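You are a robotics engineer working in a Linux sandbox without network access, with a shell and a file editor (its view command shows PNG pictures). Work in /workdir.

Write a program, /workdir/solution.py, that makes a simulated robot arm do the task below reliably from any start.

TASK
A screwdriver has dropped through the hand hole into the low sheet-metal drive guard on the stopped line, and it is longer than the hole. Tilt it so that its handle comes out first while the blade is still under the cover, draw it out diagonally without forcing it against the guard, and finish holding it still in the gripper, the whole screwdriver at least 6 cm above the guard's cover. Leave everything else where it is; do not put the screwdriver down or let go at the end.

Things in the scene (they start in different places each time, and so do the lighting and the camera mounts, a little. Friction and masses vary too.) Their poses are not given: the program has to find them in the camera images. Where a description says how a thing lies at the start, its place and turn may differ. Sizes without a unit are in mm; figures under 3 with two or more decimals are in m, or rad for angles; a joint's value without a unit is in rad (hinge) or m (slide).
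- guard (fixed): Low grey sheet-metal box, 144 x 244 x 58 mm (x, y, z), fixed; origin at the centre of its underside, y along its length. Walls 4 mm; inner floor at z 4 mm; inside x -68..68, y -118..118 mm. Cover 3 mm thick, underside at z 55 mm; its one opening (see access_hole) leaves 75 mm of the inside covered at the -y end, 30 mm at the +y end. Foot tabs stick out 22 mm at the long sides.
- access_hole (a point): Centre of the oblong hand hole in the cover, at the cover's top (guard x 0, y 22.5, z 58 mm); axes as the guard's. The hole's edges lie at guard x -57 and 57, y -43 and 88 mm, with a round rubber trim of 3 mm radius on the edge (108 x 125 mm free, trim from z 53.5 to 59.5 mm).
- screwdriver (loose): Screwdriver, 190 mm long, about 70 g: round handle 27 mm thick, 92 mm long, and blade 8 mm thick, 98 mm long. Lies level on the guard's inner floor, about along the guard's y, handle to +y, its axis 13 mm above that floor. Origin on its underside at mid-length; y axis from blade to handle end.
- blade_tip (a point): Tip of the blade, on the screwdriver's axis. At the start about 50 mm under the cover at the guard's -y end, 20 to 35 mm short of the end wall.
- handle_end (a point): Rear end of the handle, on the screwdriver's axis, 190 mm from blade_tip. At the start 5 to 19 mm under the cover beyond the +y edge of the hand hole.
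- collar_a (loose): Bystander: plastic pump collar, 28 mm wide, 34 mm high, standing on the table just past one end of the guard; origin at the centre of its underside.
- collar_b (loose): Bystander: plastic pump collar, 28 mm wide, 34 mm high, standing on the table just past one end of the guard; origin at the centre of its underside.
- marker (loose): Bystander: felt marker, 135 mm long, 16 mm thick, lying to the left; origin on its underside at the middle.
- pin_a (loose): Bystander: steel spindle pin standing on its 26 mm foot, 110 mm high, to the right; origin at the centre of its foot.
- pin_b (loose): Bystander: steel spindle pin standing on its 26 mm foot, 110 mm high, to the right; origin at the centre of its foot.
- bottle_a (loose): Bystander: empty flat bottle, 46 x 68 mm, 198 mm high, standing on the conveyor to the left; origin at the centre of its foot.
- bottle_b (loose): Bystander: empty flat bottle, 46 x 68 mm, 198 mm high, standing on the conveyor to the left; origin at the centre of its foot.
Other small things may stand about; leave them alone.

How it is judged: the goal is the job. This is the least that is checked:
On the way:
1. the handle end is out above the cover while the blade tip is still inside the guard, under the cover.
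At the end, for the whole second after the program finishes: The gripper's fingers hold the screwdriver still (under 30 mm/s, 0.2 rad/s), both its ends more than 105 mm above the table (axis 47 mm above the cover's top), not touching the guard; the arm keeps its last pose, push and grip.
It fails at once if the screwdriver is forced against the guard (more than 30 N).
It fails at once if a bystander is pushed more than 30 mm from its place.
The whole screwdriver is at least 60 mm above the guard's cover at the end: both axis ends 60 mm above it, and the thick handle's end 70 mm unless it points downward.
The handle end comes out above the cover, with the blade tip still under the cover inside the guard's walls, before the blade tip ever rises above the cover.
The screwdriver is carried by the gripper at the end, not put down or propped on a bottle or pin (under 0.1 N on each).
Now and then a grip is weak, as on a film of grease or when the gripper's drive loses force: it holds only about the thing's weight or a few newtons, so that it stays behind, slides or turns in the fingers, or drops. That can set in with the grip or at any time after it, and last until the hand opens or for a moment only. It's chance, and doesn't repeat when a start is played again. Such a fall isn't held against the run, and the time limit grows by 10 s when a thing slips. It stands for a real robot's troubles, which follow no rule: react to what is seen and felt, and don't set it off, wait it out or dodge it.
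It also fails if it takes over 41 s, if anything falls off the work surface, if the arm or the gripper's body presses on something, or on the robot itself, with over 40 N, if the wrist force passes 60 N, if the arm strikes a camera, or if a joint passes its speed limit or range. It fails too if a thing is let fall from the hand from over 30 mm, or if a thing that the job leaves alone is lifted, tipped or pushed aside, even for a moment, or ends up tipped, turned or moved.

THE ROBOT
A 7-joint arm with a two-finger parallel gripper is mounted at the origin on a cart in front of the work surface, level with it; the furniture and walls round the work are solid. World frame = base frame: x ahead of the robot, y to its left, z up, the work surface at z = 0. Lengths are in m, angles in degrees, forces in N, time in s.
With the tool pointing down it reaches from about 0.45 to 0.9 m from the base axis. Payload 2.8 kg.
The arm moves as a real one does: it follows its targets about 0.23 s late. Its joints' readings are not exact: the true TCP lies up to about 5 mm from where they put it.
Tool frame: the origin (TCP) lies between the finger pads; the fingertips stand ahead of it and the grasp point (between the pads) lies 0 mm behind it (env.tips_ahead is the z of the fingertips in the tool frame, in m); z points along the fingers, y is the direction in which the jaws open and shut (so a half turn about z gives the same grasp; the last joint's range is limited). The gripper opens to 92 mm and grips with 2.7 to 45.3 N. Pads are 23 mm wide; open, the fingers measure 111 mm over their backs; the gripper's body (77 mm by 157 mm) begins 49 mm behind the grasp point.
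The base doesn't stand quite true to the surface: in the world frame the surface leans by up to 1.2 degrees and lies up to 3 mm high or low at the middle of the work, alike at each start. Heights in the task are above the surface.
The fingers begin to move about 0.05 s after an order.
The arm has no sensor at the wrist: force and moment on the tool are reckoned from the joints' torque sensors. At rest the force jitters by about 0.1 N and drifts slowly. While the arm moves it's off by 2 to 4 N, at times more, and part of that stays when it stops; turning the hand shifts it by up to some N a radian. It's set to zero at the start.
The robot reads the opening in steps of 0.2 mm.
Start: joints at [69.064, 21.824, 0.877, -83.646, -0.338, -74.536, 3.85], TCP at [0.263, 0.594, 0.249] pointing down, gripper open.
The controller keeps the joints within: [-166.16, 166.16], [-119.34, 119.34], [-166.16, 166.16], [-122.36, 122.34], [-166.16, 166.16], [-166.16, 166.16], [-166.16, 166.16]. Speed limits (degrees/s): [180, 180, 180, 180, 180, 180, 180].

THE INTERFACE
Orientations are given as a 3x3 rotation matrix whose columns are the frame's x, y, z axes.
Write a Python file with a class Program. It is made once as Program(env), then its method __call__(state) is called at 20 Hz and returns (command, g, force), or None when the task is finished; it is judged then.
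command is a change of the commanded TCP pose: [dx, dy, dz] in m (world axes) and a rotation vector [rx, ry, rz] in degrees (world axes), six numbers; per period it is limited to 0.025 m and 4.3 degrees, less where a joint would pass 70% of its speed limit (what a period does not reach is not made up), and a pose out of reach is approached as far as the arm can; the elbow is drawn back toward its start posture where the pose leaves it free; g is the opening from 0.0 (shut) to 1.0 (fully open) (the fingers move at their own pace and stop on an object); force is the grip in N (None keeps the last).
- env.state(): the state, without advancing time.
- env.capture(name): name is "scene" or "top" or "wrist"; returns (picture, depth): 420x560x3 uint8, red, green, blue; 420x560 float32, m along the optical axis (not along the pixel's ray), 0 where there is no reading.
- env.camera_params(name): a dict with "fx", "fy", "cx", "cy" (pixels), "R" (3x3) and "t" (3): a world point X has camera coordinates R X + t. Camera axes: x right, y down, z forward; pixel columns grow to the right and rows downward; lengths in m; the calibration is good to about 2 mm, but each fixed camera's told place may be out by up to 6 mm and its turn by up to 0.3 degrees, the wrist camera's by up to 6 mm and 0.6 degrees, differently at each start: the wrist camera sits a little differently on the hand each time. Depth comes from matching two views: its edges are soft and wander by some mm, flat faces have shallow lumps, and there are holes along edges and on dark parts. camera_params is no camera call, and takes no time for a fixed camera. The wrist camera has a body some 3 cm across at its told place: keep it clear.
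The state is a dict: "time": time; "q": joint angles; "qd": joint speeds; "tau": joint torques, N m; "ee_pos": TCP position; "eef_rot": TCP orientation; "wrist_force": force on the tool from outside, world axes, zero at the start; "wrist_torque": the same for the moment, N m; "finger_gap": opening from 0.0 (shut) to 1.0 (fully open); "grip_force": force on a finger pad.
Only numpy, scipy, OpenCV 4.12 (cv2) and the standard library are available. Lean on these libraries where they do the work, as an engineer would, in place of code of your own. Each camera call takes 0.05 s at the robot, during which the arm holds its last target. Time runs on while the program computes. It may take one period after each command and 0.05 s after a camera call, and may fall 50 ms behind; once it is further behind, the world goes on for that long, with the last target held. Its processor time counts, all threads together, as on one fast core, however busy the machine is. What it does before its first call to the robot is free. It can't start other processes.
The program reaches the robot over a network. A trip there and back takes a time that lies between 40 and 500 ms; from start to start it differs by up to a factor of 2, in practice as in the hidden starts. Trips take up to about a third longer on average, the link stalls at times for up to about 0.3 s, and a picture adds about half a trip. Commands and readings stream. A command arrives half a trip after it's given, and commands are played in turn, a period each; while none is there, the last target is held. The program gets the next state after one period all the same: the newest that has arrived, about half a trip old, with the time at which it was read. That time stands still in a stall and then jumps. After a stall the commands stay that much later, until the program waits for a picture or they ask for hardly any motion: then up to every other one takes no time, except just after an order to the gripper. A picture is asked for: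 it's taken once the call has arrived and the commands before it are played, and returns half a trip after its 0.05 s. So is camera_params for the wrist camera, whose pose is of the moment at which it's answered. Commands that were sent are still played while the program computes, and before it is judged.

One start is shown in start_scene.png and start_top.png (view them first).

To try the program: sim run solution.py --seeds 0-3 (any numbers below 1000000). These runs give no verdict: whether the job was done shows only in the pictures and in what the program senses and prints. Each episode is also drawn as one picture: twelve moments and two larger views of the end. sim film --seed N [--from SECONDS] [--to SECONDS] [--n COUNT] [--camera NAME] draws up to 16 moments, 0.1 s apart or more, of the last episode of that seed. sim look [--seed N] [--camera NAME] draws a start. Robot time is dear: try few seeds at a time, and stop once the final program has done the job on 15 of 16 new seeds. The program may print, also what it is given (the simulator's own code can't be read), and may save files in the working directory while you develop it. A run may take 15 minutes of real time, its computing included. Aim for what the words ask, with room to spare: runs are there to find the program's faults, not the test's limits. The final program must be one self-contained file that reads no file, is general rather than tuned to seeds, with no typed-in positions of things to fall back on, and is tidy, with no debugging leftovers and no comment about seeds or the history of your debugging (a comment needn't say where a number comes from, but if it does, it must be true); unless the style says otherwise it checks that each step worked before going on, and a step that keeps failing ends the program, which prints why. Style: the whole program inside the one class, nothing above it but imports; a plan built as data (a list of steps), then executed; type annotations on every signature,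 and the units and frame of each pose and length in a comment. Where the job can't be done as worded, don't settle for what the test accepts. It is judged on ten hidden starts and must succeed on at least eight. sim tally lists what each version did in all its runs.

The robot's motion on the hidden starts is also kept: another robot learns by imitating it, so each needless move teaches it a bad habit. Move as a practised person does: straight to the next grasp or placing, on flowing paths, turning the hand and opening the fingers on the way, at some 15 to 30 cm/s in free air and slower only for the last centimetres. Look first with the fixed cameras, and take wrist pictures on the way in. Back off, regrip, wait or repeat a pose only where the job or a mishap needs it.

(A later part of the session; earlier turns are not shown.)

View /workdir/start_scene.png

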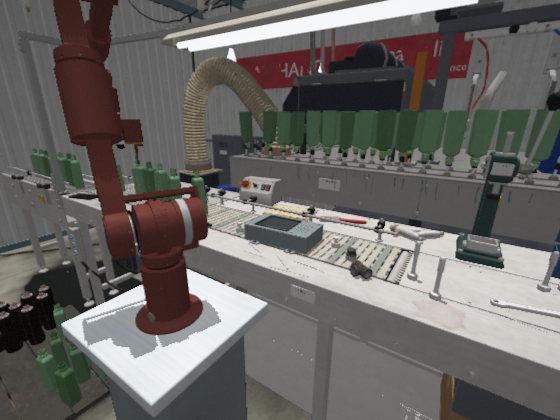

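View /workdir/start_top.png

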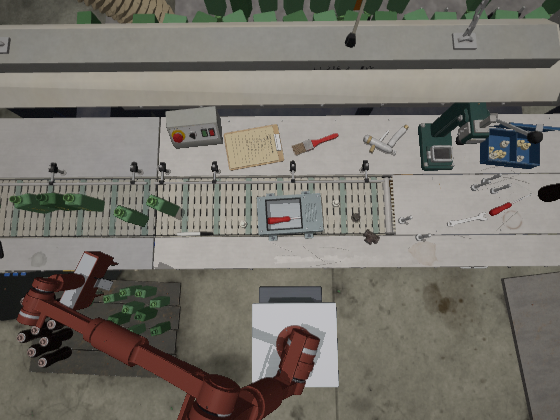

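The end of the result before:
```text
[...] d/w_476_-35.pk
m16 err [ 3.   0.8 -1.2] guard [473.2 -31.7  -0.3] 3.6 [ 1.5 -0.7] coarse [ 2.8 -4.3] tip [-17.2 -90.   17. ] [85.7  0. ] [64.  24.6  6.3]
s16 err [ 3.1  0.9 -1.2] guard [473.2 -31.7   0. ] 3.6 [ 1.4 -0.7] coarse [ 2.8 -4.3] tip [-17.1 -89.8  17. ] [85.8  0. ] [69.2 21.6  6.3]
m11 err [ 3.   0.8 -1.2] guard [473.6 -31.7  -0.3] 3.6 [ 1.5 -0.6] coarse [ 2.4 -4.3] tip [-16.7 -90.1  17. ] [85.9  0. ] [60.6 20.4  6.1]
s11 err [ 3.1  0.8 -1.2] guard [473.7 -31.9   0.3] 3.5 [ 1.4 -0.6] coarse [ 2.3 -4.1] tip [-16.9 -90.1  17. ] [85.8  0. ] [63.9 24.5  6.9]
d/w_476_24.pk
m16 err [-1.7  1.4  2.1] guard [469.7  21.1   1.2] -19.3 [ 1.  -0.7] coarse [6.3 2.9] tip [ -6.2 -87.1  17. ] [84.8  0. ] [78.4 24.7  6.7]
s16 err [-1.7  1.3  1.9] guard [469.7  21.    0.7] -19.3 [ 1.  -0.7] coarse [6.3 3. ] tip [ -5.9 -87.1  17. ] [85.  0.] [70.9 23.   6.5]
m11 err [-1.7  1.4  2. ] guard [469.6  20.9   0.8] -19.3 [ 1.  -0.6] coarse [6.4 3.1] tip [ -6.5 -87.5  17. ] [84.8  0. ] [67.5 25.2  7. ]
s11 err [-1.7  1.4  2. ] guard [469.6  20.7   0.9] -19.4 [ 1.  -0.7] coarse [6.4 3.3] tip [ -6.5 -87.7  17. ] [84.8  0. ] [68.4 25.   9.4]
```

```bash
cd /workdir; cat > tail.py <<'E'

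Base=Program
import pickle,os,time
np.set_printoptions(precision=1,suppress=True,linewidth=200)
class Program(Base):
    def __init__(s,env):
        s.log=[];s.views=[];s.cur='';s.t=0
        super().__init__(env)
    def build_plan(s):
        def wrap(st):
            def act():
                s.cur=st.name
                try: yield from st.action()
                finally: print('  %-16s end t=%.2f gap %.1f F %.0f q3 %.0f q4 %.0f'%(st.name,s.state['time'],s.gap()*1e3,s.state['grip_force'],*s.state['q'][2:4]),'err',(s.state['ee_pos']-s.target[:3,3])*1e3)
            return st._replace(action=act,remedy=tuple(map(wrap,st.remedy)))
        return [wrap(x) for x in super().build_plan()]
    def look(s):
        v=super().look(); s.views.append((s.cur,s.state['time'],v.rgb,v.points.astype(np.float32),v.hand,v.gap)); return v
    def calibrate_mount(s,v):
        m=s.mount.copy(); super().calibrate_mount(v); s.views[-1]=s.views[-1][:3]+(v.points.astype(np.float32),)+s.views[-1][4:]; print('   mount',(m-s.mount)[:3,3]*1e3)
    def find_driver(s,v):
        d=super().find_driver(v); print('   tip',d[:3,3]*1e3,np.degrees(s.direction(d)),'tcp in driver',(np.linalg.inv(s.guard@d)@v.hand)[:3,3]*1e3); return d
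    def __call__(s,st):
        s.log.append((s.cur,st,s.target.copy()))
        r=super().__call__(st)
        r=s.hook(r)
        if r is None:
            g=s.guard; n='d/r_%d_%d_%d.pk'%(g[0,3]*1e3,g[1,3]*1e3,time.time()%100000); print(n,'yaw %.0f'%np.degrees(np.arctan2(g[1,0],g[0,0])))
            pickle.dump(dict(log=s.log,views=s.views,guard=g,mount=s.mount,lens=s.lens,grasp=s.grasp),open(n,'wb'))
        return r
    def hook(s,r): return r
E
cat solution.py tail.py > dev.py; sim run dev.py --seeds 0-3
```

```text
seed 0: ran (10.58 s, 0.08 s of it while the program computed)
  peaks (forces smoothed over 0.04 s; joint_speed as a share of its limit): {'wrist_N': 2.18, 'joint_speed': 0.22}
  printed:
      find guard       end t=0.27 gap 92.1 F 0 q3 1 q4 -84 err [-2.7  2.5 -1.6]
      come over hole   end t=3.55 gap 50.0 F 0 q3 -22 q4 -113 err [-1.5  4.4 16.9]
       mount [-0.4  2.3 -0.6]
       tip [ 12.1 -85.6  17. ] [92.7  0. ] tcp in driver [125.1   6.  129.8]
      survey           end t=3.75 gap 50.0 F 0 q3 -22 q4 -113 err [-0.3  1.3  4.6]
      reach handle     end t=5.19 gap 50.0 F 0 q3 -19 q4 -117 err [0.3 0.3 2.4]
       tip [ 11.5 -87.3  17. ] [92.5  0. ] tcp in driver [130.1  -0.1   4.8]
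      grip             end t=5.64 gap 22.6 F 30 q3 -19 q4 -117 err [0.3 0.4 0.8]
      tilt handle out  end t=7.17 gap 22.6 F 30 q3 -15 q4 -120 err [-0.1 -2.3 -2.9]
      draw out         end t=8.82 gap 22.6 F 30 q3 -12 q4 -113 err [  0.2   1.6 -25.3]
      hold             end t=9.26 gap 22.6 F 30 q3 -12 q4 -112 err [-0.  -0.  -0.7]
    Holding the screwdriver above the guard.
    d/r_443_5_24840.pk yaw -22
seed 1: ran (10.22 s, 0.08 s of it while the program computed)
  peaks (forces smoothed over 0.04 s; joint_speed as a share of its limit): {'wrist_N': 7.27, 'joint_speed': 0.32}
  printed:
      find guard       end t=0.30 gap 92.1 F 0 q3 1 q4 -84 err [-2.7  2.5 -1.6]
      come over hole   end t=3.26 gap 50.0 F 0 q3 -19 q4 -115 err [-1.1  4.6 15.8]
       mount [ 0.5 -3.5  0. ]
       tip [ -5.3 -90.9  17. ] [89.5  0. ] tcp in driver [142.   -3.3 128.8]
      survey           end t=3.42 gap 50.0 F 0 q3 -19 q4 -116 err [-0.3  1.7  5.3]
      reach handle     end t=4.88 gap 50.0 F 0 q3 -19 q4 -121 err [0.2 0.2 2.3]
       tip [ -6.4 -91.9  17. ] [88.9  0. ] tcp in driver [129.2  -0.3   4.8]
      grip             end t=5.33 gap 22.6 F 30 q3 -19 q4 -121 err [0.4 0.4 0.8]
      tilt handle out  end t=6.79 gap 22.6 F 30 q3 -14 q4 -116 err [-0.6 -2.9 -3.6]
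      draw out         end t=8.44 gap 22.6 F 30 q3 -11 q4 -110 err [  0.7   1.1 -26.6]
      hold             end t=8.88 gap 22.6 F 30 q3 -11 q4 -109 err [-0.1  0.8 -0.7]
    Holding the screwdriver above the guard.
    d/r_447_69_24835.pk yaw 20
seed 2: ran (10.39 s, 0.07 s of it while the program computed)
  peaks (forces smoothed over 0.04 s; joint_speed as a share of its limit): {'wrist_N': 7.18, 'joint_speed': 0.23}
  printed:
      find guard       end t=0.28 gap 92.1 F 0 q3 1 q4 -84 err [-2.7  2.5 -1.6]
      come over hole   end t=3.48 gap 50.0 F 0 q3 -18 q4 -110 err [-1.3  3.4 12.6]
       mount [-1.7  1.2  2. ]
       tip [ -5.5 -87.6  17. ] [85.2  0. ] tcp in driver [130.4   4.9 130.4]
      survey           end t=3.61 gap 50.0 F 0 q3 -18 q4 -110 err [-0.4  1.5  5.1]
      reach handle     end t=5.06 gap 50.0 F 0 q3 -15 q4 -115 err [0.3 0.3 2.3]
       tip [ -6.1 -89.2  17. ] [84.9  0. ] tcp in driver [130.1   0.    4.8]
      grip             end t=5.50 gap 22.6 F 30 q3 -15 q4 -115 err [0.3 0.4 0.8]
      tilt handle out  end t=6.98 gap 22.6 F 30 q3 -11 q4 -119 err [-0.9 -1.8 -3.4]
      draw out         end t=8.63 gap 22.6 F 30 q3 -7 q4 -113 err [  0.2   1.5 -25.3]
      hold             end t=9.07 gap 22.6 F 30 q3 -7 q4 -111 err [-0.2  0.3 -0.8]
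    Holding the screwdriver above the guard.
    d/r_469_21_24837.pk yaw -19
seed 3: ran (12.05 s, 0.08 s of it while the program computed)
  peaks (forces smoothed over 0.04 s; joint_speed as a share of its limit): {'wrist_N': 8.38, 'joint_speed': 0.27}
  printed:
      find guard       end t=0.31 gap 92.1 F 0 q3 1 q4 -84 err [-2.7  2.6 -1.6]
      come over hole   end t=3.72 gap 50.0 F 0 q3 -22 q4 -112 err [-1.   2.9 11.9]
       mount [ 3.   0.8 -1.3]
       tip [-17.2 -90.4  17. ] [85.7  0. ] tcp in driver [125.8  -8.5 130.1]
      survey           end t=3.86 gap 50.0 F 0 q3 -22 q4 -112 err [-0.3  1.2  4.6]
      reach handle     end t=5.31 gap 50.0 F 0 q3 -19 q4 -118 err [0.3 0.3 2.7]
       tip [-16.7 -92.3  17. ] [85.9  0. ] tcp in driver [130.2  -0.2   4.8]
      grip             end t=5.77 gap 22.6 F 30 q3 -19 q4 -118 err [0.6 0.3 0.8]
      tilt handle out  end t=7.17 gap 22.6 F 30 q3 -14 q4 -115 err [-2.3 -2.5 -6.2]
      draw out         end t=8.82 gap 21.3 F 29 q3 -10 q4 -110 err [  0.3   0.4 -36.6]
    The screwdriver has turned or slid in the fingers: lifting it further.
      hold             end t=10.72 gap 21.3 F 29 q3 -6 q4 -101 err [ 0.1  0.3 -0.5]
    Holding the screwdriver above the guard.
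    d/r_473_-31_24843.pk yaw 4
seed 0 drawn, picture: /workdir/pics/film_13_0.png
seed 1 drawn, picture: /workdir/pics/film_13_1.png
seed 2 drawn, picture: /workdir/pics/film_13_2.png
seed 3 drawn, picture: /workdir/pics/film_13_3.png
4 run
```

View /workdir/pics/film_13_3.png

```bash
cd /workdir; cat > views.py <<'E'
import pickle,sys,numpy as np,cv2
np.set_printoptions(precision=1,suppress=True,linewidth=200)
rows=[]
for f in sys.argv[1:]:
    o=pickle.load(open(f,'rb')); I=[]
    for n,t,rgb,*_ in o['views']:
        i=cv2.resize(rgb[:380,80:480,::-1],None,fx=.7,fy=.7); cv2.putText(i,'%s %.1f'%(n,t),(2,255),0,.5,(0,255,255)); I.append(i)
    while len(I)%6: I.append(0*I[0])
    rows+=[np.hstack(I[i:i+6]) for i in range(0,len(I),6)]
cv2.imwrite('a.png',np.vstack(rows))
E
cat > lg.py <<'E'
import pickle,sys,numpy as np
np.set_printoptions(precision=1,suppress=True,linewidth=200)
o=pickle.load(open(sys.argv[1],'rb')); G=np.linalg.inv(o['guard'])
for n,s,T in o['log']:
    if float(sys.argv[2])<s['time']<float(sys.argv[3]):
        H=np.eye(4);H[:3,:3]=s['eef_rot'];H[:3,3]=s['ee_pos'];H=G@H; D=H@np.linalg.inv(o['grasp'])
        print('%-8s %.2f'%(n[:8],s['time']),'tcp',H[:3,3]*1e3,'tip',D[:3,3]*1e3,'pitch %.1f'%np.degrees(np.arcsin(D[2,0])),'F',G[:3,:3]@s['wrist_force'],'M',s['wrist_torque']*100,'gap %.1f %.1f'%(s['finger_gap']*92,s['grip_force']))
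E
python3 views.py d/r_*; python3 lg.py d/r_473* 4.5 9.5;  python3 lg.py d/r_447* 4.3 9.5
```

View /workdir/a.png

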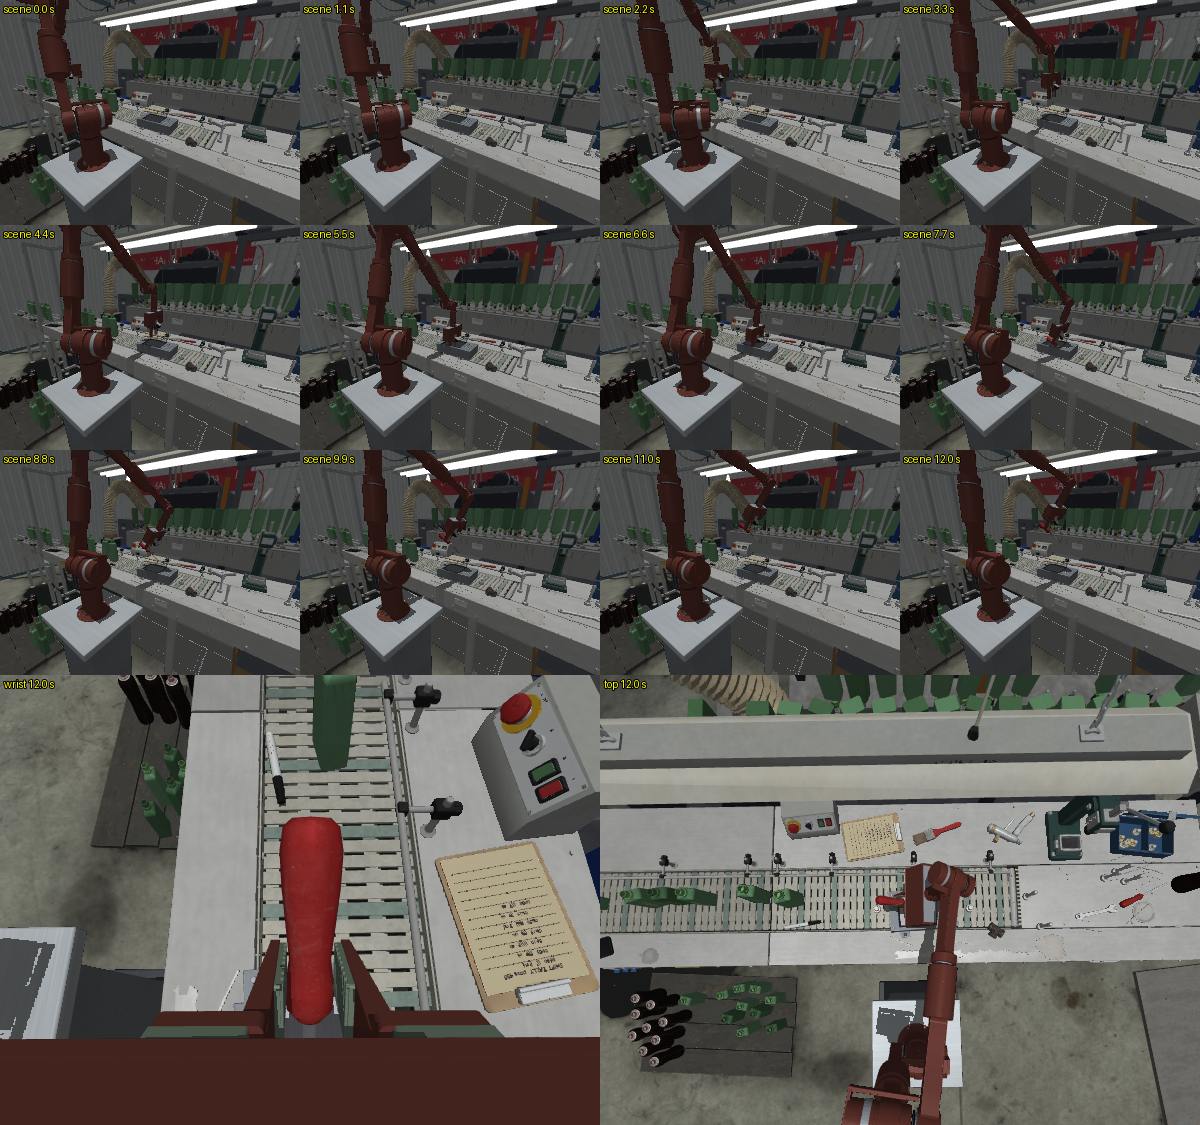

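```text
reach ha 4.52 tcp [ -3.3  35.6 103.2] tip [-12.1 -94.3  99.1] pitch -0.3 F [-1.2 -0.2 -0.2] M [-1.9  6.8  4. ] gap 50.0 0.0
reach ha 4.56 tcp [-4.1 36.1 97.3] tip [-13.  -93.9  93. ] pitch -0.2 F [-0.9  0.1 -1.3] M [-4.2  7.   3.5] gap 50.0 0.0
reach ha 4.62 tcp [-5.  36.5 88.8] tip [-14.  -93.4  84.3] pitch -0.2 F [-0.2  0.8 -0.8] M [1.8 2.  1. ] gap 50.0 0.0
reach ha 4.66 tcp [-5.5 36.9 82.6] tip [-14.6 -93.   78. ] pitch -0.1 F [-1.1 -0.  -1. ] M [-4.4  8.   3.7] gap 50.0 0.0
reach ha 4.71 tcp [-6.  37.2 75. ] tip [-15.2 -92.7  70.4] pitch -0.1 F [-1.2  0.4 -0.7] M [-0.5  8.3  4.8] gap 50.0 0.0
reach ha 4.76 tcp [-6.4 37.4 67.6] tip [-15.7 -92.5  62.9] pitch -0.1 F [-1.7  0.3 -1.4] M [-3.7 12.   6.6] gap 50.0 0.0
reach ha 4.82 tcp [-6.8 37.5 59.4] tip [-16.1 -92.4  54.7] pitch -0.0 F [-1.2  1.3 -0.1] M [8.1 7.7 6. ] gap 50.0 0.0
reach ha 4.87 tcp [-7.1 37.6 52.9] tip [-16.4 -92.3  48.2] pitch -0.0 F [-0.6  0.2 -1. ] M [-3.2  3.1  1.6] gap 50.0 0.0
reach ha 4.91 tcp [-7.2 37.6 48.1] tip [-16.6 -92.3  43.3] pitch -0.0 F [-1.3 -0.1 -1.6] M [-6.8  8.8  4.4] gap 50.0 0.0
reach ha 4.97 tcp [-7.3 37.6 42. ] tip [-16.7 -92.3  37.2] pitch -0.0 F [-1.4  0.2 -2.1] M [-8.  10.3  5.8] gap 50.0 0.0
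reach ha 5.01 tcp [-7.3 37.6 38.2] tip [-16.8 -92.3  33.4] pitch -0.0 F [-0.5 -0.4 -1.3] M [-7.2  3.1  1.1] gap 50.0 0.0
reach ha 5.07 tcp [-7.3 37.6 33.6] tip [-16.8 -92.2  28.8] pitch -0.0 F [ 0.7 -0.6 -0.5] M [-4.9 -4.2 -3.4] gap 50.0 0.0
reach ha 5.11 tcp [-7.4 37.6 30.9] tip [-16.8 -92.3  26. ] pitch -0.0 F [-0.3 -0.5 -0.6] M [-3.8  1.1  0.3] gap 50.0 0.0
reach ha 5.16 tcp [-7.4 37.6 28.1] tip [-16.9 -92.3  23.3] pitch -0.0 F [-0.8  0.1 -1.9] M [-5.8  5.9  3.2] gap 50.0 0.0
reach ha 5.21 tcp [-7.5 37.6 26.1] tip [-16.9 -92.3  21.3] pitch -0.0 F [-1.   0.5 -1.8] M [-3.4  6.9  4.7] gap 50.0 0.0
reach ha 5.26 tcp [-7.5 37.6 24.7] tip [-16.9 -92.3  19.8] pitch -0.0 F [-0.8  0.6 -1.7] M [-3.   6.7  3.9] gap 50.0 0.0
reach ha 5.31 tcp [-7.4 37.6 23.7] tip [-16.9 -92.3  18.9] pitch -0.0 F [-0.6  0.7 -1.1] M [-0.2  4.4  2.7] gap 50.0 0.0
grip     5.36 tcp [-7.4 37.6 23. ] tip [-16.9 -92.3  18.2] pitch 0.0 F [-0.7  0.2 -1.3] M [-3.6  5.4  3.2] gap 50.0 0.0
grip     5.42 tcp [-7.4 37.6 22.5] tip [-16.9 -92.3  17.7] pitch 0.0 F [-0.6 -0.2 -1.2] M [-6.6  4.6  2.2] gap 50.0 0.0
grip     5.47 tcp [-7.5 37.6 22.2] tip [-16.9 -92.3  17.3] pitch 0.0 F [-0.4 -0.1 -0.9] M [-3.9  2.7  1.5] gap 47.0 0.0
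grip     5.52 tcp [-7.4 37.6 22. ] tip [-16.9 -92.3  17.2] pitch 0.0 F [-0.2  0.  -1.1] M [-5.6  2.1  0.5] gap 37.9 0.0
grip     5.56 tcp [-7.4 37.6 21.9] tip [-16.9 -92.3  17.1] pitch 0.0 F [-0.2  0.  -1. ] M [-4.1  1.9  0.7] gap 28.2 0.0
grip     5.61 tcp [-7.2 37.6 21.8] tip [-16.7 -92.3  17. ] pitch 0.0 F [ 0.1  0.1 -0.4] M [-4.  -0.  -0.6] gap 22.6 30.0
tilt han 5.82 tcp [-7.2 37.6 21.8] tip [-16.7 -92.3  17. ] pitch 0.0 F [0.2 0.  0.9] M [-2.7  0.1 -1.1] gap 22.6 30.0
tilt han 5.88 tcp [-7.1 37.6 21.8] tip [-16.7 -92.3  17. ] pitch 0.0 F [0.2 0.1 1. ] M [-2.6  0.4 -1.7] gap 22.6 30.0
tilt han 5.92 tcp [-7.2 37.6 21.8] tip [-16.7 -92.3  17. ] pitch 0.0 F [0.1 0.1 1.2] M [-2.1  0.3 -1.1] gap 22.6 30.0
tilt han 5.97 tcp [-7.2 37.6 21.8] tip [-16.7 -92.3  16.9] pitch 0.0 F [0.2 0.4 1.4] M [ 0.5  0.3 -1.2] gap 22.6 30.0
tilt han 6.02 tcp [-7.2 37.6 21.8] tip [-16.7 -92.3  16.9] pitch 0.0 F [0.2 0.6 1.8] M [ 4.  -0.4 -1. ] gap 22.6 30.0
tilt han 6.06 tcp [-7.2 37.6 21.7] tip [-16.8 -92.3  16.8] pitch 0.1 F [0.1 1.1 2.8] M [13.4 -0.1 -0.9] gap 22.6 30.0
tilt han 6.12 tcp [-7.2 37.5 21.7] tip [-16.7 -92.3  16.6] pitch 0.2 F [0.2 2.4 4.8] M [32.7 -1.8 -0.1] gap 22.6 29.9
tilt han 6.17 tcp [-7.3 37.1 21.7] tip [-16.8 -92.8  16.2] pitch 0.3 F [0.3 2.9 8. ] M [45.2 -3.7 -1.2] gap 22.6 29.9
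tilt han 6.22 tcp [-7.5 36.1 21.7] tip [-17.1 -93.8  15.8] pitch 0.5 F [-0.3  2.4  7.1] M [37.8 -0.4  1.4] gap 22.6 29.9
tilt han 6.27 tcp [-7.8 35.  21.7] tip [-17.4 -94.9  15.4] pitch 0.6 F [0.1 2.3 6. ] M [31.5 -2.1 -0.5] gap 22.6 29.9
tilt han 6.32 tcp [-8.2 33.2 21.7] tip [-17.8 -96.5  14.9] pitch 0.9 F [0.2 1.9 3.7] M [19.4 -3.3 -0.1] gap 22.6 30.0
tilt han 6.37 tcp [-8.6 31.4 21.7] tip [-18.3 -98.4  14.3] pitch 1.1 F [-0.6  1.6  1.8] M [10.5  3.7  4.7] gap 22.6 30.0
tilt han 6.42 tcp [-9.1 29.4 21.9] tip [ -18.7 -100.3   13.8] pitch 1.4 F [-0.7  0.8  0.6] M [2.7 3.8 3. ] gap 22.6 30.0
tilt han 6.47 tcp [-9.5 27.4 22.4] tip [ -19.1 -102.3   13.4] pitch 1.8 F [-0.2  0.6 -1.7] M [-2.6  1.8  1.6] gap 22.6 30.0
tilt han 6.52 tcp [-9.8 25.6 23.4] tip [ -19.4 -104.    13.2] pitch 2.4 F [-1.   0.6 -2. ] M [-5.1  6.3  4.1] gap 22.6 30.0
tilt han 6.57 tcp [-9.7 24.  24.8] tip [ -19.3 -105.4   13. ] pitch 3.0 F [-1.1  0.9 -1.4] M [-2.2  7.   5.5] gap 22.6 30.0
tilt han 6.62 tcp [-9.3 22.6 26.6] tip [ -18.9 -106.7   12.9] pitch 3.9 F [-0.1  0.6 -1. ] M [-2.8  0.8  1.1] gap 22.6 30.0
tilt han 6.67 tcp [-9.  21.3 28.8] tip [ -18.7 -107.7   12.9] pitch 4.9 F [-0.7 -0.1 -1.2] M [-9.7  4.8  3.3] gap 22.6 30.0
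tilt han 6.72 tcp [-9.2 20.2 31.2] tip [ -18.9 -108.5   12.7] pitch 6.1 F [-0.6  0.5 -2. ] M [-10.8   3.8   3.7] gap 22.6 30.0
tilt han 6.78 tcp [-9.4 19.1 34.4] tip [ -19.1 -109.    12.6] pitch 7.5 F [-1.  -0.4 -1.7] M [-18.4   5.8   3.9] gap 22.6 30.0
tilt han 6.82 tcp [-9.5 18.2 36.9] tip [ -19.2 -109.4   12.5] pitch 8.7 F [-1.2 -0.2 -2.1] M [-19.5   7.4   5.9] gap 22.6 30.0
tilt han 6.87 tcp [-9.5 17.3 39.9] tip [ -19.3 -109.7   12.4] pitch 10.1 F [-1.1 -0.2 -2.3] M [-22.8   7.4   5.4] gap 22.6 30.0
tilt han 6.92 tcp [-9.6 16.4 43. ] tip [ -19.4 -109.9   12.3] pitch 11.5 F [-1.2  0.1 -2.1] M [-21.2   7.8   7. ] gap 22.6 30.0
tilt han 6.97 tcp [-9.7 15.4 46.1] tip [ -19.5 -110.1   12.3] pitch 12.9 F [-1.5  0.2 -2.2] M [-24.6   9.1   8.4] gap 22.6 30.0
tilt han 7.03 tcp [-9.7 14.2 49.4] tip [ -19.5 -110.3   12.3] pitch 14.4 F [-1.  -0.9 -1.8] M [-28.8   4.7   3.5] gap 22.6 30.0
draw out 7.22 tcp [-9.9  9.6 57. ] tip [ -20.1 -112.7   13.2] pitch 17.5 F [ 0.1 -0.  -2.2] M [-30.4   1.2  -0.7] gap 22.6 30.0
draw out 7.26 tcp [-9.6 10.2 58.1] tip [ -19.7 -111.8   13.4] pitch 17.9 F [-0.6 -0.8 -1.7] M [-31.9   3.8   2.6] gap 22.6 30.0
draw out 7.32 tcp [-9.  10.6 59.4] tip [ -18.9 -111.1   13.9] pitch 18.3 F [-1.5 -0.3 -2.4] M [-34.3   8.6   8.2] gap 22.6 30.0
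draw out 7.32 tcp [-9.  10.6 59.4] tip [ -18.9 -111.1   13.9] pitch 18.3 F [-1.5 -0.3 -2.4] M [-34.3   8.6   8.2] gap 22.6 30.0
draw out 7.42 tcp [-8.4 11.9 60.9] tip [ -17.9 -109.5   14.5] pitch 18.7 F [-1.5 -0.5 -2.1] M [-34.8   7.4   8. ] gap 22.6 30.0
draw out 7.47 tcp [-8.1 13.3 61.8] tip [ -17.3 -107.9   14.9] pitch 19.0 F [-1.  -1.  -2.5] M [-39.6   6.2   5.2] gap 22.6 30.0
draw out 7.53 tcp [-7.8 14.9 62.4] tip [ -16.7 -106.2   15.1] pitch 19.2 F [-0.7 -0.9 -1.9] M [-35.2   4.9   3.6] gap 22.6 30.0
draw out 7.57 tcp [-7.6 16.6 63. ] tip [ -16.3 -104.3   15.2] pitch 19.4 F [ 0.  -0.7 -1.7] M [-30.5   0.7  -1.2] gap 22.6 30.0
draw out 7.62 tcp [-7.4 18.5 64.2] tip [ -16.1 -102.1   15.5] pitch 19.8 F [-0.6 -0.9 -1.9] M [-36.7   3.7   3.5] gap 22.6 30.0
draw out 7.67 tcp [-7.2 20.6 65.3] tip [-16.  -99.7  15.8] pitch 20.2 F [-0.1 -0.  -0.6] M [-26.    0.2   1. ] gap 22.6 30.0
draw out 7.72 tcp [-7.  23.7 67. ] tip [-15.7 -95.9  16.1] pitch 20.8 F [-0.6 -0.6 -1.6] M [-33.9   2.3   2.7] gap 22.6 30.0
draw out 7.78 tcp [-6.6 28.2 69.3] tip [-15.4 -90.7  16.7] pitch 21.7 F [-1.3 -0.3 -2.7] M [-39.8   7.7   7.9] gap 22.6 30.0
draw out 7.83 tcp [-6.3 32.4 71.5] tip [-15.1 -85.7  17.2] pitch 22.5 F [-0.6 -0.8 -1.6] M [-37.8   3.2   2.6] gap 22.6 30.0
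draw out 7.87 tcp [-6.  36.2 73.5] tip [-14.8 -81.3  17.7] pitch 23.2 F [-0.2 -0.5 -1.6] M [-35.9   1.6   1.4] gap 22.6 30.0
draw out 7.92 tcp [-5.7 40.8 76.1] tip [-14.4 -75.8  18.5] pitch 24.1 F [-0.6 -1.2 -1.7] M [-41.5   3.2   1.9] gap 22.6 30.0
draw out 7.97 tcp [-5.3 45.5 79. ] tip [-14.  -70.2  19.6] pitch 25.0 F [-0.4 -0.6 -2.1] M [-42.5   3.    2.1] gap 22.6 30.0
draw out 8.02 tcp [-5.  50.2 82.1] tip [-13.6 -64.6  20.9] pitch 25.9 F [-0.6 -1.1 -0.7] M [-36.   2.   2.] gap 22.6 30.0
draw out 8.07 tcp [-4.7 54.8 85.5] tip [-13.3 -59.   22.5] pitch 26.8 F [-1.3 -0.9 -1.7] M [-42.9   5.7   7.7] gap 22.6 30.0
draw out 8.12 tcp [-4.2 60.2 89.7] tip [-12.8 -52.5  24.6] pitch 27.8 F [-1.7 -0.8 -1.7] M [-42.6   7.8  10.9] gap 23.3 9.7
draw out 8.17 tcp [-3.9 63.9 92.7] tip [-12.4 -47.8  26.3] pitch 28.5 F [-0.6 -1.4 -2.1] M [-48.5   4.1   2.9] gap 23.1 7.6
draw out 8.22 tcp [-3.6 69.1 97.3] tip [-12.1 -41.5  28.9] pitch 29.5 F [-0.7 -0.2 -2.3] M [-47.    4.6   4. ] gap 21.3 29.3
draw out 8.28 tcp [ -3.3  73.2 101.7] tip [-11.7 -36.5  31.8] pitch 30.3 F [-1.   0.1 -1.7] M [-42.3   4.3   5.5] gap 21.3 29.3
draw out 8.32 tcp [ -3.1  76.3 105.9] tip [-11.3 -32.7  34.9] pitch 30.9 F [-1.  -1.1 -1.5] M [-44.4   3.9   5.2] gap 21.3 29.3
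draw out 8.37 tcp [ -2.9  79.4 111.7] tip [-11.1 -28.9  39.6] pitch 31.5 F [-1.  -0.2 -1.7] M [-43.9   4.1   6.3] gap 21.3 29.3
draw out 8.43 tcp [ -2.6  82.  119.7] tip [-10.8 -25.6  46.6] pitch 32.0 F [-1.2 -0.4 -2. ] M [-46.7   5.6   7.8] gap 21.3 29.3
draw out 8.47 tcp [ -2.3  83.1 126.2] tip [-10.6 -24.   52.5] pitch 32.3 F [-1.2 -0.4 -2.2] M [-50.1   5.9   8.8] gap 21.3 29.3
draw out 8.51 tcp [ -1.9  84.3 133.4] tip [-10.2 -22.5  59.2] pitch 32.6 F [-0.8 -0.2 -2.6] M [-51.8   4.5   6.2] gap 21.3 29.3
draw out 8.57 tcp [ -1.5  85.6 145.3] tip [ -9.9 -20.9  70.6] pitch 32.8 F [ 0.5  0.1 -2.5] M [-51.6   0.6  -3.3] gap 21.3 29.3
draw out 8.62 tcp [ -1.4  86.2 153.1] tip [ -9.7 -20.2  78.2] pitch 32.9 F [-1.2 -0.3 -1.6] M [-45.2   4.5   6.8] gap 21.3 29.3
draw out 8.67 tcp [ -1.3  86.7 162.6] tip [ -9.6 -19.6  87.6] pitch 33.0 F [-1.1  0.1 -1.7] M [-46.7   4.9   7.8] gap 21.3 29.3
draw out 8.72 tcp [ -1.2  87.  173.9] tip [ -9.5 -19.1  98.7] pitch 33.1 F [-0.8  0.2 -1.8] M [-46.4   3.5   6.8] gap 21.3 29.3
draw out 8.77 tcp [ -1.2  87.1 182. ] tip [ -9.4 -19.  106.8] pitch 33.1 F [-0.3 -0.8 -1.8] M [-49.8   2.3   1.1] gap 21.3 29.3
draw out 8.82 tcp [ -1.2  86.9 191.4] tip [ -9.4 -19.1 116.2] pitch 33.1 F [-0.5 -0.6 -2. ] M [-49.8   3.2   2.8] gap 21.3 29.3
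hold     8.87 tcp [ -1.2  86.7 200.2] tip [ -9.4 -19.4 124.9] pitch 33.1 F [-1.3 -0.6 -1.8] M [-49.8   5.3   8.1] gap 21.3 29.3
hold     8.93 tcp [ -1.3  86.8 208.8] tip [ -9.5 -19.3 133.6] pitch 33.1 F [-0.6 -0.7 -1.7] M [-50.    3.6   4.1] gap 21.3 29.3
hold     8.96 tcp [ -1.4  87.1 212.9] tip [ -9.5 -19.1 137.7] pitch 33.1 F [-0.6 -0.6 -1.1] M [-46.5   2.8   3.7] gap 21.3 29.3
hold     9.02 tcp [ -1.6  87.6 218.4] tip [ -9.6 -18.6 143.2] pitch 33.1 F [-0.8 -0.2 -1. ] M [-42.9   3.5   5.4] gap 21.3 29.3
hold     9.07 tcp [ -1.8  87.8 221.6] tip [ -9.7 -18.3 146.5] pitch 33.1 F [-0.8  0.2 -1.5] M [-45.2   4.6   6.1] gap 21.3 29.3
hold     9.12 tcp [ -2.   88.  223.8] tip [ -9.9 -18.2 148.7] pitch 33.1 F [-0.8 -0.3 -1.2] M [-43.8   3.8   5.2] gap 21.3 29.3
hold     9.18 tcp [ -2.2  88.  225.4] tip [-10.1 -18.2 150.3] pitch 33.1 F [-1.2 -0.5 -1.4] M [-46.7   5.4   8.1] gap 21.3 29.3
hold     9.42 tcp [ -2.3  87.8 227.8] tip [-10.4 -18.5 152.7] pitch 33.0 F [-1.6 -0.4 -1.7] M [-48.6   5.5  10.1] gap 21.3 29.3
hold     9.47 tcp [ -2.3  87.7 227.9] tip [-10.4 -18.6 152.9] pitch 33.0 F [-1.8 -0.3 -1.7] M [-47.8   7.2  11.9] gap 21.3 29.3
reach ha 4.33 tcp [-3.7 37.1 65.5] tip [ -6.7 -92.1  60.9] pitch -0.1 F [ 2.8  3.8 -0. ] M [ 11.9  -2.7 -13. ] gap 50.0 0.0
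reach ha 4.38 tcp [-3.9 36.7 58.5] tip [ -6.9 -92.5  53.9] pitch -0.1 F [ 3.3  3.2 -0.4] M [  8.7  -4.1 -17.9] gap 50.0 0.0
reach ha 4.42 tcp [-4.  36.6 52.1] tip [ -7.  -92.6  47.4] pitch -0.1 F [ 2.9  1.8 -0.1] M [  7.2  -4.5 -19.3] gap 50.0 0.0
reach ha 4.47 tcp [-4.1 36.6 46.4] tip [ -7.  -92.6  41.7] pitch -0.0 F [ 3.   2.3 -0.1] M [  8.6  -4.5 -18.9] gap 50.0 0.0
reach ha 4.53 tcp [-4.  36.7 41.4] tip [ -6.9 -92.5  36.6] pitch -0.0 F [ 3.9  3.2 -0.9] M [  4.3  -5.9 -22.6] gap 50.0 0.0
reach ha 4.58 tcp [-4.  36.9 36.9] tip [ -6.8 -92.4  32.2] pitch -0.0 F [4.6 3.1 0.3] M [ 14.7  -7.  -28.4] gap 50.0 0.0
reach ha 4.62 tcp [-4.  37.  33.1] tip [ -6.7 -92.2  28.4] pitch -0.0 F [3.3 2.6 0.5] M [ 15.3  -4.3 -20.4] gap 50.0 0.0
reach ha 4.68 tcp [-4.  37.1 29.5] tip [ -6.7 -92.1  24.7] pitch -0.0 F [ 3.2  3.5 -0.1] M [ 11.1  -3.3 -17.2] gap 50.0 0.0
reach ha 4.73 tcp [-3.9 37.2 27.1] tip [ -6.6 -92.   22.4] pitch -0.0 F [ 3.9  3.5 -0.2] M [ 11.   -6.  -23.8] gap 50.0 0.0
reach ha 4.78 tcp [-3.9 37.2 25.6] tip [ -6.6 -92.   20.9] pitch -0.0 F [4.  3.7 0.9] M [ 19.9  -4.5 -23.3] gap 50.0 0.0
reach ha 4.83 tcp [-3.9 37.3 24.2] tip [ -6.6 -92.   19.4] pitch -0.0 F [4.2 3.3 1.1] M [ 20.7  -6.  -26.4] gap 50.0 0.0
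reach ha 4.88 tcp [-3.9 37.3 23.3] tip [ -6.5 -91.9  18.5] pitch -0.0 F [4.  2.7 1.2] M [ 21.2  -6.3 -27.2] gap 50.0 0.0
grip     4.92 tcp [-3.8 37.3 22.8] tip [ -6.5 -91.9  18.1] pitch -0.0 F [3.6 2.7 0.8] M [ 17.   -5.  -22.9] gap 50.0 0.0
grip     4.98 tcp [-3.8 37.3 22.4] tip [ -6.5 -91.9  17.6] pitch 0.0 F [3.4 2.2 0.8] M [ 15.3  -5.4 -23.4] gap 50.0 0.0
grip     5.03 tcp [-3.8 37.4 22.2] tip [ -6.4 -91.9  17.4] pitch 0.0 F [3.8 2.5 0.8] M [ 16.   -5.2 -24.7] gap 48.2 0.0
grip     5.08 tcp [-3.8 37.3 22. ] tip [ -6.4 -91.9  17.2] pitch 0.0 F [3.7 2.6 0.8] M [ 15.3  -5.3 -23.6] gap 39.7 0.0
grip     5.13 tcp [-3.8 37.4 21.8] tip [ -6.5 -91.9  17. ] pitch 0.0 F [4.  2.8 1.2] M [ 19.4  -5.7 -25.4] gap 26.2 0.0
grip     5.17 tcp [-3.7 37.4 21.8] tip [ -6.4 -91.9  17. ] pitch -0.0 F [3.9 3.2 2.2] M [ 23.   -4.3 -24.6] gap 22.6 30.0
tilt han 5.38 tcp [-3.7 37.4 21.8] tip [ -6.4 -91.8  17. ] pitch 0.0 F [3.9 3.2 3.6] M [ 23.3  -4.8 -24.8] gap 22.6 30.0
tilt han 5.42 tcp [-3.7 37.4 21.8] tip [ -6.4 -91.8  17. ] pitch 0.0 F [3.9 3.1 3.7] M [ 23.5  -4.6 -25.3] gap 22.6 30.0
tilt han 5.48 tcp [-3.7 37.4 21.7] tip [ -6.4 -91.9  17. ] pitch 0.0 F [3.9 3.3 4. ] M [ 23.9  -5.2 -24.7] gap 22.6 30.0
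tilt han 5.52 tcp [-3.7 37.4 21.7] tip [ -6.4 -91.8  16.9] pitch 0.0 F [3.9 3.3 4.3] M [ 26.5  -3.7 -24.8] gap 22.6 30.0
tilt han 5.58 tcp [-3.7 37.4 21.8] tip [ -6.4 -91.9  16.9] pitch 0.0 F [3.4 3.8 5.3] M [ 33.    4.4 -24. ] gap 22.6 29.9
tilt han 5.63 tcp [-3.6 37.3 21.7] tip [ -6.3 -91.9  16.7] pitch 0.1 F [3.  4.6 6.8] M [ 42.6  14.9 -21.2] gap 22.6 29.9
tilt han 5.68 tcp [-3.6 37.  21.7] tip [ -6.2 -92.2  16.5] pitch 0.2 F [3.8 5.2 7.7] M [ 53.    2.6 -21.6] gap 22.6 29.9
tilt han 5.73 tcp [-3.8 36.3 21.7] tip [ -6.6 -92.9  16.2] pitch 0.3 F [3.8 5.5 9. ] M [ 57.8   2.9 -21.8] gap 22.6 29.9
tilt han 5.78 tcp [-4.1 35.3 21.7] tip [ -6.9 -93.8  15.8] pitch 0.5 F [3.7 4.2 7.4] M [ 45.1   1.2 -22.6] gap 22.6 29.9
tilt han 5.83 tcp [-4.5 34.  21.7] tip [ -7.3 -95.2  15.4] pitch 0.7 F [4.  4.6 5.7] M [ 35.1  -1.5 -23.4] gap 22.6 29.9
tilt han 5.88 tcp [-4.9 32.4 21.7] tip [ -7.7 -96.7  14.8] pitch 0.9 F [3.5 4.9 4. ] M [ 25.1  -2.2 -18. ] gap 22.6 29.9
tilt han 5.93 tcp [-5.4 30.6 21.7] tip [ -8.1 -98.5  14.3] pitch 1.2 F [3.7 5.  2.5] M [ 20.8  -3.5 -18.7] gap 22.6 29.9
tilt han 5.98 tcp [-5.8 28.8 22. ] tip [  -8.4 -100.3   13.9] pitch 1.5 F [2.1 4.  0.3] M [ 9.  -1.7 -8.3] gap 22.6 30.0
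tilt han 6.03 tcp [-6.2 27.2 22.4] tip [  -8.8 -101.8   13.5] pitch 1.8 F [ 3.6  2.9 -1.3] M [  3.5  -5.7 -23.4] gap 22.6 30.0
tilt han 6.08 tcp [-6.3 25.4 23.4] tip [  -9.  -103.5   13.3] pitch 2.3 F [ 4.2  3.2 -0.6] M [  6.7  -6.9 -27.7] gap 22.6 30.0
tilt han 6.13 tcp [-6.  23.6 25. ] tip [  -8.8 -105.2   13.2] pitch 3.1 F [ 3.4  3.7 -1.8] M [ -3.6  -5.  -18.2] gap 22.6 30.0
tilt han 6.18 tcp [-5.4 22.  26.7] tip [  -8.3 -106.6   13.2] pitch 3.9 F [ 2.9  3.1 -1.7] M [ -5.8  -4.5 -16.8] gap 22.6 30.0
tilt han 6.23 tcp [-4.8 20.5 28.8] tip [  -7.7 -107.8   13.1] pitch 4.9 F [ 3.8  3.6 -1.2] M [ -1.4  -7.  -20.5] gap 22.6 30.0
tilt han 6.28 tcp [-5.  19.5 31.3] tip [  -7.9 -108.5   13. ] pitch 6.0 F [ 2.8  3.7 -2.4] M [-13.5  -5.1 -14.2] gap 22.6 30.0
tilt han 6.33 tcp [-5.1 18.4 34. ] tip [  -8.1 -109.2   12.9] pitch 7.3 F [ 3.3  3.2 -1.7] M [-10.7  -5.7 -20.5] gap 22.6 30.0
tilt han 6.38 tcp [-5.2 17.5 36.9] tip [  -8.3 -109.6   12.8] pitch 8.6 F [ 3.2  2.3 -1.1] M [ -9.2  -6.2 -21. ] gap 22.6 30.0
tilt han 6.43 tcp [-5.2 16.5 39.9] tip [  -8.4 -109.9   12.7] pitch 10.0 F [ 4.3  3.2 -2.2] M [-21.2  -7.2 -26.9] gap 22.6 30.0
tilt han 6.48 tcp [-5.3 15.5 43. ] tip [  -8.5 -110.1   12.6] pitch 11.5 F [ 4.8  1.4 -2.3] M [-25.5  -8.6 -36.1] gap 22.6 30.0
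tilt han 6.53 tcp [-5.3 14.6 46. ] tip [  -8.5 -110.3   12.6] pitch 12.9 F [ 4.3  2.4 -1.9] M [-23.9  -7.1 -30.8] gap 22.6 30.0
tilt han 6.58 tcp [-5.2 13.8 48.5] tip [  -8.5 -110.4   12.6] pitch 14.0 F [ 4.5  2.6 -2.4] M [-31.5  -7.7 -32.1] gap 22.6 30.0
tilt han 6.62 tcp [-5.1 12.8 51.4] tip [  -8.4 -110.6   12.9] pitch 15.2 F [ 4.1  1.7 -1. ] M [-21.   -6.9 -29.1] gap 22.6 30.0
draw out 6.84 tcp [-4.9  9.6 59.2] tip [  -8.1 -111.7   14.6] pitch 18.1 F [ 4.2  2.6 -2.6] M [-38.4  -7.3 -29.5] gap 22.6 30.0
draw out 6.88 tcp [-4.6 10.1 60. ] tip [  -7.7 -111.1   14.9] pitch 18.3 F [ 4.3  2.3 -2.3] M [-37.4  -7.4 -30.4] gap 22.6 30.0
draw out 6.94 tcp [-4.2 10.8 60.8] tip [  -7.1 -110.2   15.1] pitch 18.6 F [ 4.8  1.9 -1.9] M [-33.5  -7.  -35. ] gap 22.6 30.0
draw out 6.98 tcp [-4.  11.5 61.1] tip [  -6.8 -109.4   15.2] pitch 18.7 F [ 4.8  1.6 -1.6] M [-31.4  -6.6 -36.7] gap 22.6 30.0
draw out 7.03 tcp [-3.8 12.7 61.5] tip [  -6.3 -108.1   15.2] pitch 18.8 F [ 4.4  0.9 -2.4] M [-38.1  -7.6 -33.5] gap 22.6 30.0
draw out 7.08 tcp [-3.5 14.1 61.9] tip [  -5.9 -106.5   15.1] pitch 19.1 F [ 3.8  1.1 -2.2] M [-33.4  -8.7 -28.4] gap 22.6 30.0
draw out 7.14 tcp [-3.7 15.1 62.3] tip [  -6.1 -105.2   15. ] pitch 19.3 F [ 3.   0.9 -1.8] M [-34.9  -8.  -22.9] gap 22.6 30.0
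draw out 7.19 tcp [-3.8 17.1 63. ] tip [  -6.3 -103.    14.8] pitch 19.7 F [ 3.4  0.8 -2.3] M [-39.1  -7.7 -28.3] gap 22.6 30.0
draw out 7.24 tcp [-3.8 19.8 64.3] tip [ -6.4 -99.8  15. ] pitch 20.3 F [ 3.3  1.3 -2.5] M [-40.3  -8.2 -23.7] gap 22.6 30.0
draw out 7.28 tcp [-3.7 22.6 65.7] tip [ -6.4 -96.5  15.3] pitch 20.8 F [ 3.1  1.3 -2.2] M [-39.1  -8.1 -22. ] gap 22.6 30.0
draw out 7.33 tcp [-3.6 26.5 67.7] tip [ -6.3 -92.   15.8] pitch 21.6 F [ 3.6  1.5 -1.9] M [-37.1  -7.2 -25.9] gap 22.6 30.0
draw out 7.39 tcp [-3.5 31.5 70.4] tip [ -6.1 -86.   16.6] pitch 22.5 F [ 3.4  0.9 -2.5] M [-43.5  -7.1 -26.6] gap 22.6 30.0
draw out 7.44 tcp [-3.3 36.1 73. ] tip [ -6.  -80.6  17.3] pitch 23.4 F [ 2.7  2.2 -3.4] M [-54.4  -8.6 -17.6] gap 22.6 30.0
draw out 7.49 tcp [-3.2 40.8 75.8] tip [ -5.9 -75.1  18.3] pitch 24.2 F [ 3.7  2.1 -1.7] M [-40.   -7.  -25.6] gap 22.6 30.0
draw out 7.53 tcp [-3.1 44.8 78.3] tip [ -5.8 -70.3  19.3] pitch 25.0 F [ 3.6  1.4 -3. ] M [-49.6  -6.8 -26.3] gap 22.6 30.0
draw out 7.59 tcp [-3.  50.3 82. ] tip [ -5.7 -63.7  21. ] pitch 26.0 F [ 4.5  1.  -2.9] M [-52.2  -6.1 -35. ] gap 22.6 30.0
draw out 7.64 tcp [-2.9 55.  85.5] tip [ -5.6 -58.   22.7] pitch 26.9 F [ 4.5  0.1 -2. ] M [-44.3  -4.4 -37.5] gap 22.6 30.0
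draw out 7.69 tcp [-2.7 59.6 89.1] tip [ -5.4 -52.4  24.5] pitch 27.8 F [ 4.   1.7 -2.9] M [-54.8  -5.9 -29.6] gap 22.6 30.0
draw out 7.74 tcp [-2.6 64.2 92.8] tip [ -5.3 -46.8  26.6] pitch 28.7 F [ 3.9  0.4 -1.9] M [-46.9  -5.4 -30.8] gap 22.6 30.0
draw out 7.79 tcp [-2.5 68.7 96.8] tip [ -5.2 -41.4  28.9] pitch 29.5 F [ 4.2  1.1 -3.2] M [-58.5  -5.3 -33. ] gap 22.6 30.0
draw out 7.84 tcp [ -2.5  72.8 101.2] tip [ -5.1 -36.3  31.8] pitch 30.3 F [ 3.9  1.8 -3.7] M [-63.1  -6.6 -27.4] gap 22.6 30.0
draw out 7.89 tcp [ -2.5  76.4 106.3] tip [ -5.  -31.9  35.6] pitch 31.0 F [ 3.9  0.5 -3.5] M [-60.4  -5.6 -30.7] gap 22.6 30.0
draw out 7.94 tcp [ -2.4  79.4 112.3] tip [ -5.  -28.2  40.5] pitch 31.6 F [ 4.4  0.6 -2.7] M [-54.2  -4.  -34.3] gap 22.6 30.0
draw out 7.98 tcp [ -2.2  81.1 118. ] tip [ -4.9 -26.   45.5] pitch 32.0 F [ 4.4  0.9 -2.5] M [-53.4  -3.3 -34.1] gap 22.6 30.0
draw out 8.03 tcp [ -2.   82.6 125.7] tip [ -4.7 -24.   52.6] pitch 32.3 F [ 3.1  1.5 -2.6] M [-57.8  -7.  -21.5] gap 22.6 30.0
draw out 8.09 tcp [ -1.5  84.5 135.7] tip [ -4.3 -21.7  61.9] pitch 32.7 F [ 3.8  1.1 -2.8] M [-57.8  -6.  -28.5] gap 22.6 30.0
draw out 8.12 tcp [ -1.4  85.2 141.7] tip [ -4.2 -20.8  67.6] pitch 32.8 F [ 4.2  1.  -3.3] M [-64.6  -5.5 -30. ] gap 22.6 30.0
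draw out 8.19 tcp [ -1.1  86.4 154. ] tip [ -3.9 -19.4  79.7] pitch 33.0 F [ 4.1  1.7 -3.5] M [-65.8  -5.6 -30. ] gap 22.6 30.0
draw out 8.24 tcp [ -1.   87.  163.6] tip [ -3.7 -18.7  89.1] pitch 33.1 F [ 3.   1.9 -3.4] M [-66.5  -7.9 -19.2] gap 22.6 30.0
draw out 8.28 tcp [ -1.   87.2 171.6] tip [ -3.7 -18.4  97. ] pitch 33.1 F [ 3.2  0.6 -2.5] M [-55.6  -5.6 -24.1] gap 22.6 30.0
draw out 8.33 tcp [ -1.   87.4 181.3] tip [ -3.7 -18.2 106.6] pitch 33.1 F [ 4.5  0.7 -3.1] M [-64.   -3.5 -34.4] gap 22.6 30.0
draw out 8.39 tcp [ -0.9  87.4 192.3] tip [ -3.7 -18.1 117.6] pitch 33.2 F [ 3.5  1.9 -3.5] M [-68.1  -7.3 -22.9] gap 22.6 30.0
draw out 8.44 tcp [ -1.   87.2 200.8] tip [ -3.8 -18.3 126.1] pitch 33.2 F [ 3.8  1.4 -3.4] M [-67.5  -5.4 -27.6] gap 22.6 30.0
hold     8.49 tcp [ -1.1  86.8 208.2] tip [ -3.9 -18.7 133.5] pitch 33.1 F [ 3.9  0.6 -2. ] M [-53.7  -4.5 -28.3] gap 22.6 30.0
hold     8.53 tcp [ -1.3  86.6 213.2] tip [ -4.2 -19.  138.5] pitch 33.1 F [ 3.   1.6 -2.9] M [-64.4  -6.9 -19.8] gap 22.6 30.0
hold     8.58 tcp [ -1.6  86.5 217.8] tip [ -4.4 -19.1 143.2] pitch 33.1 F [ 3.4  0.9 -3.1] M [-65.6  -6.3 -25.1] gap 22.6 30.0
hold     8.63 tcp [ -1.8  86.9 221. ] tip [ -4.5 -18.8 146.4] pitch 33.1 F [ 3.4  1.9 -2.3] M [-59.2  -5.8 -22.8] gap 22.6 30.0
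hold     8.69 tcp [ -2.   87.2 223.5] tip [ -4.6 -18.4 148.9] pitch 33.1 F [ 3.2  1.1 -3. ] M [-62.1  -6.6 -22.9] gap 22.6 30.0
hold     8.74 tcp [ -2.1  87.4 224.8] tip [ -4.7 -18.3 150.3] pitch 33.1 F [ 4.   1.2 -3.1] M [-64.4  -4.8 -29.3] gap 22.6 30.0
```

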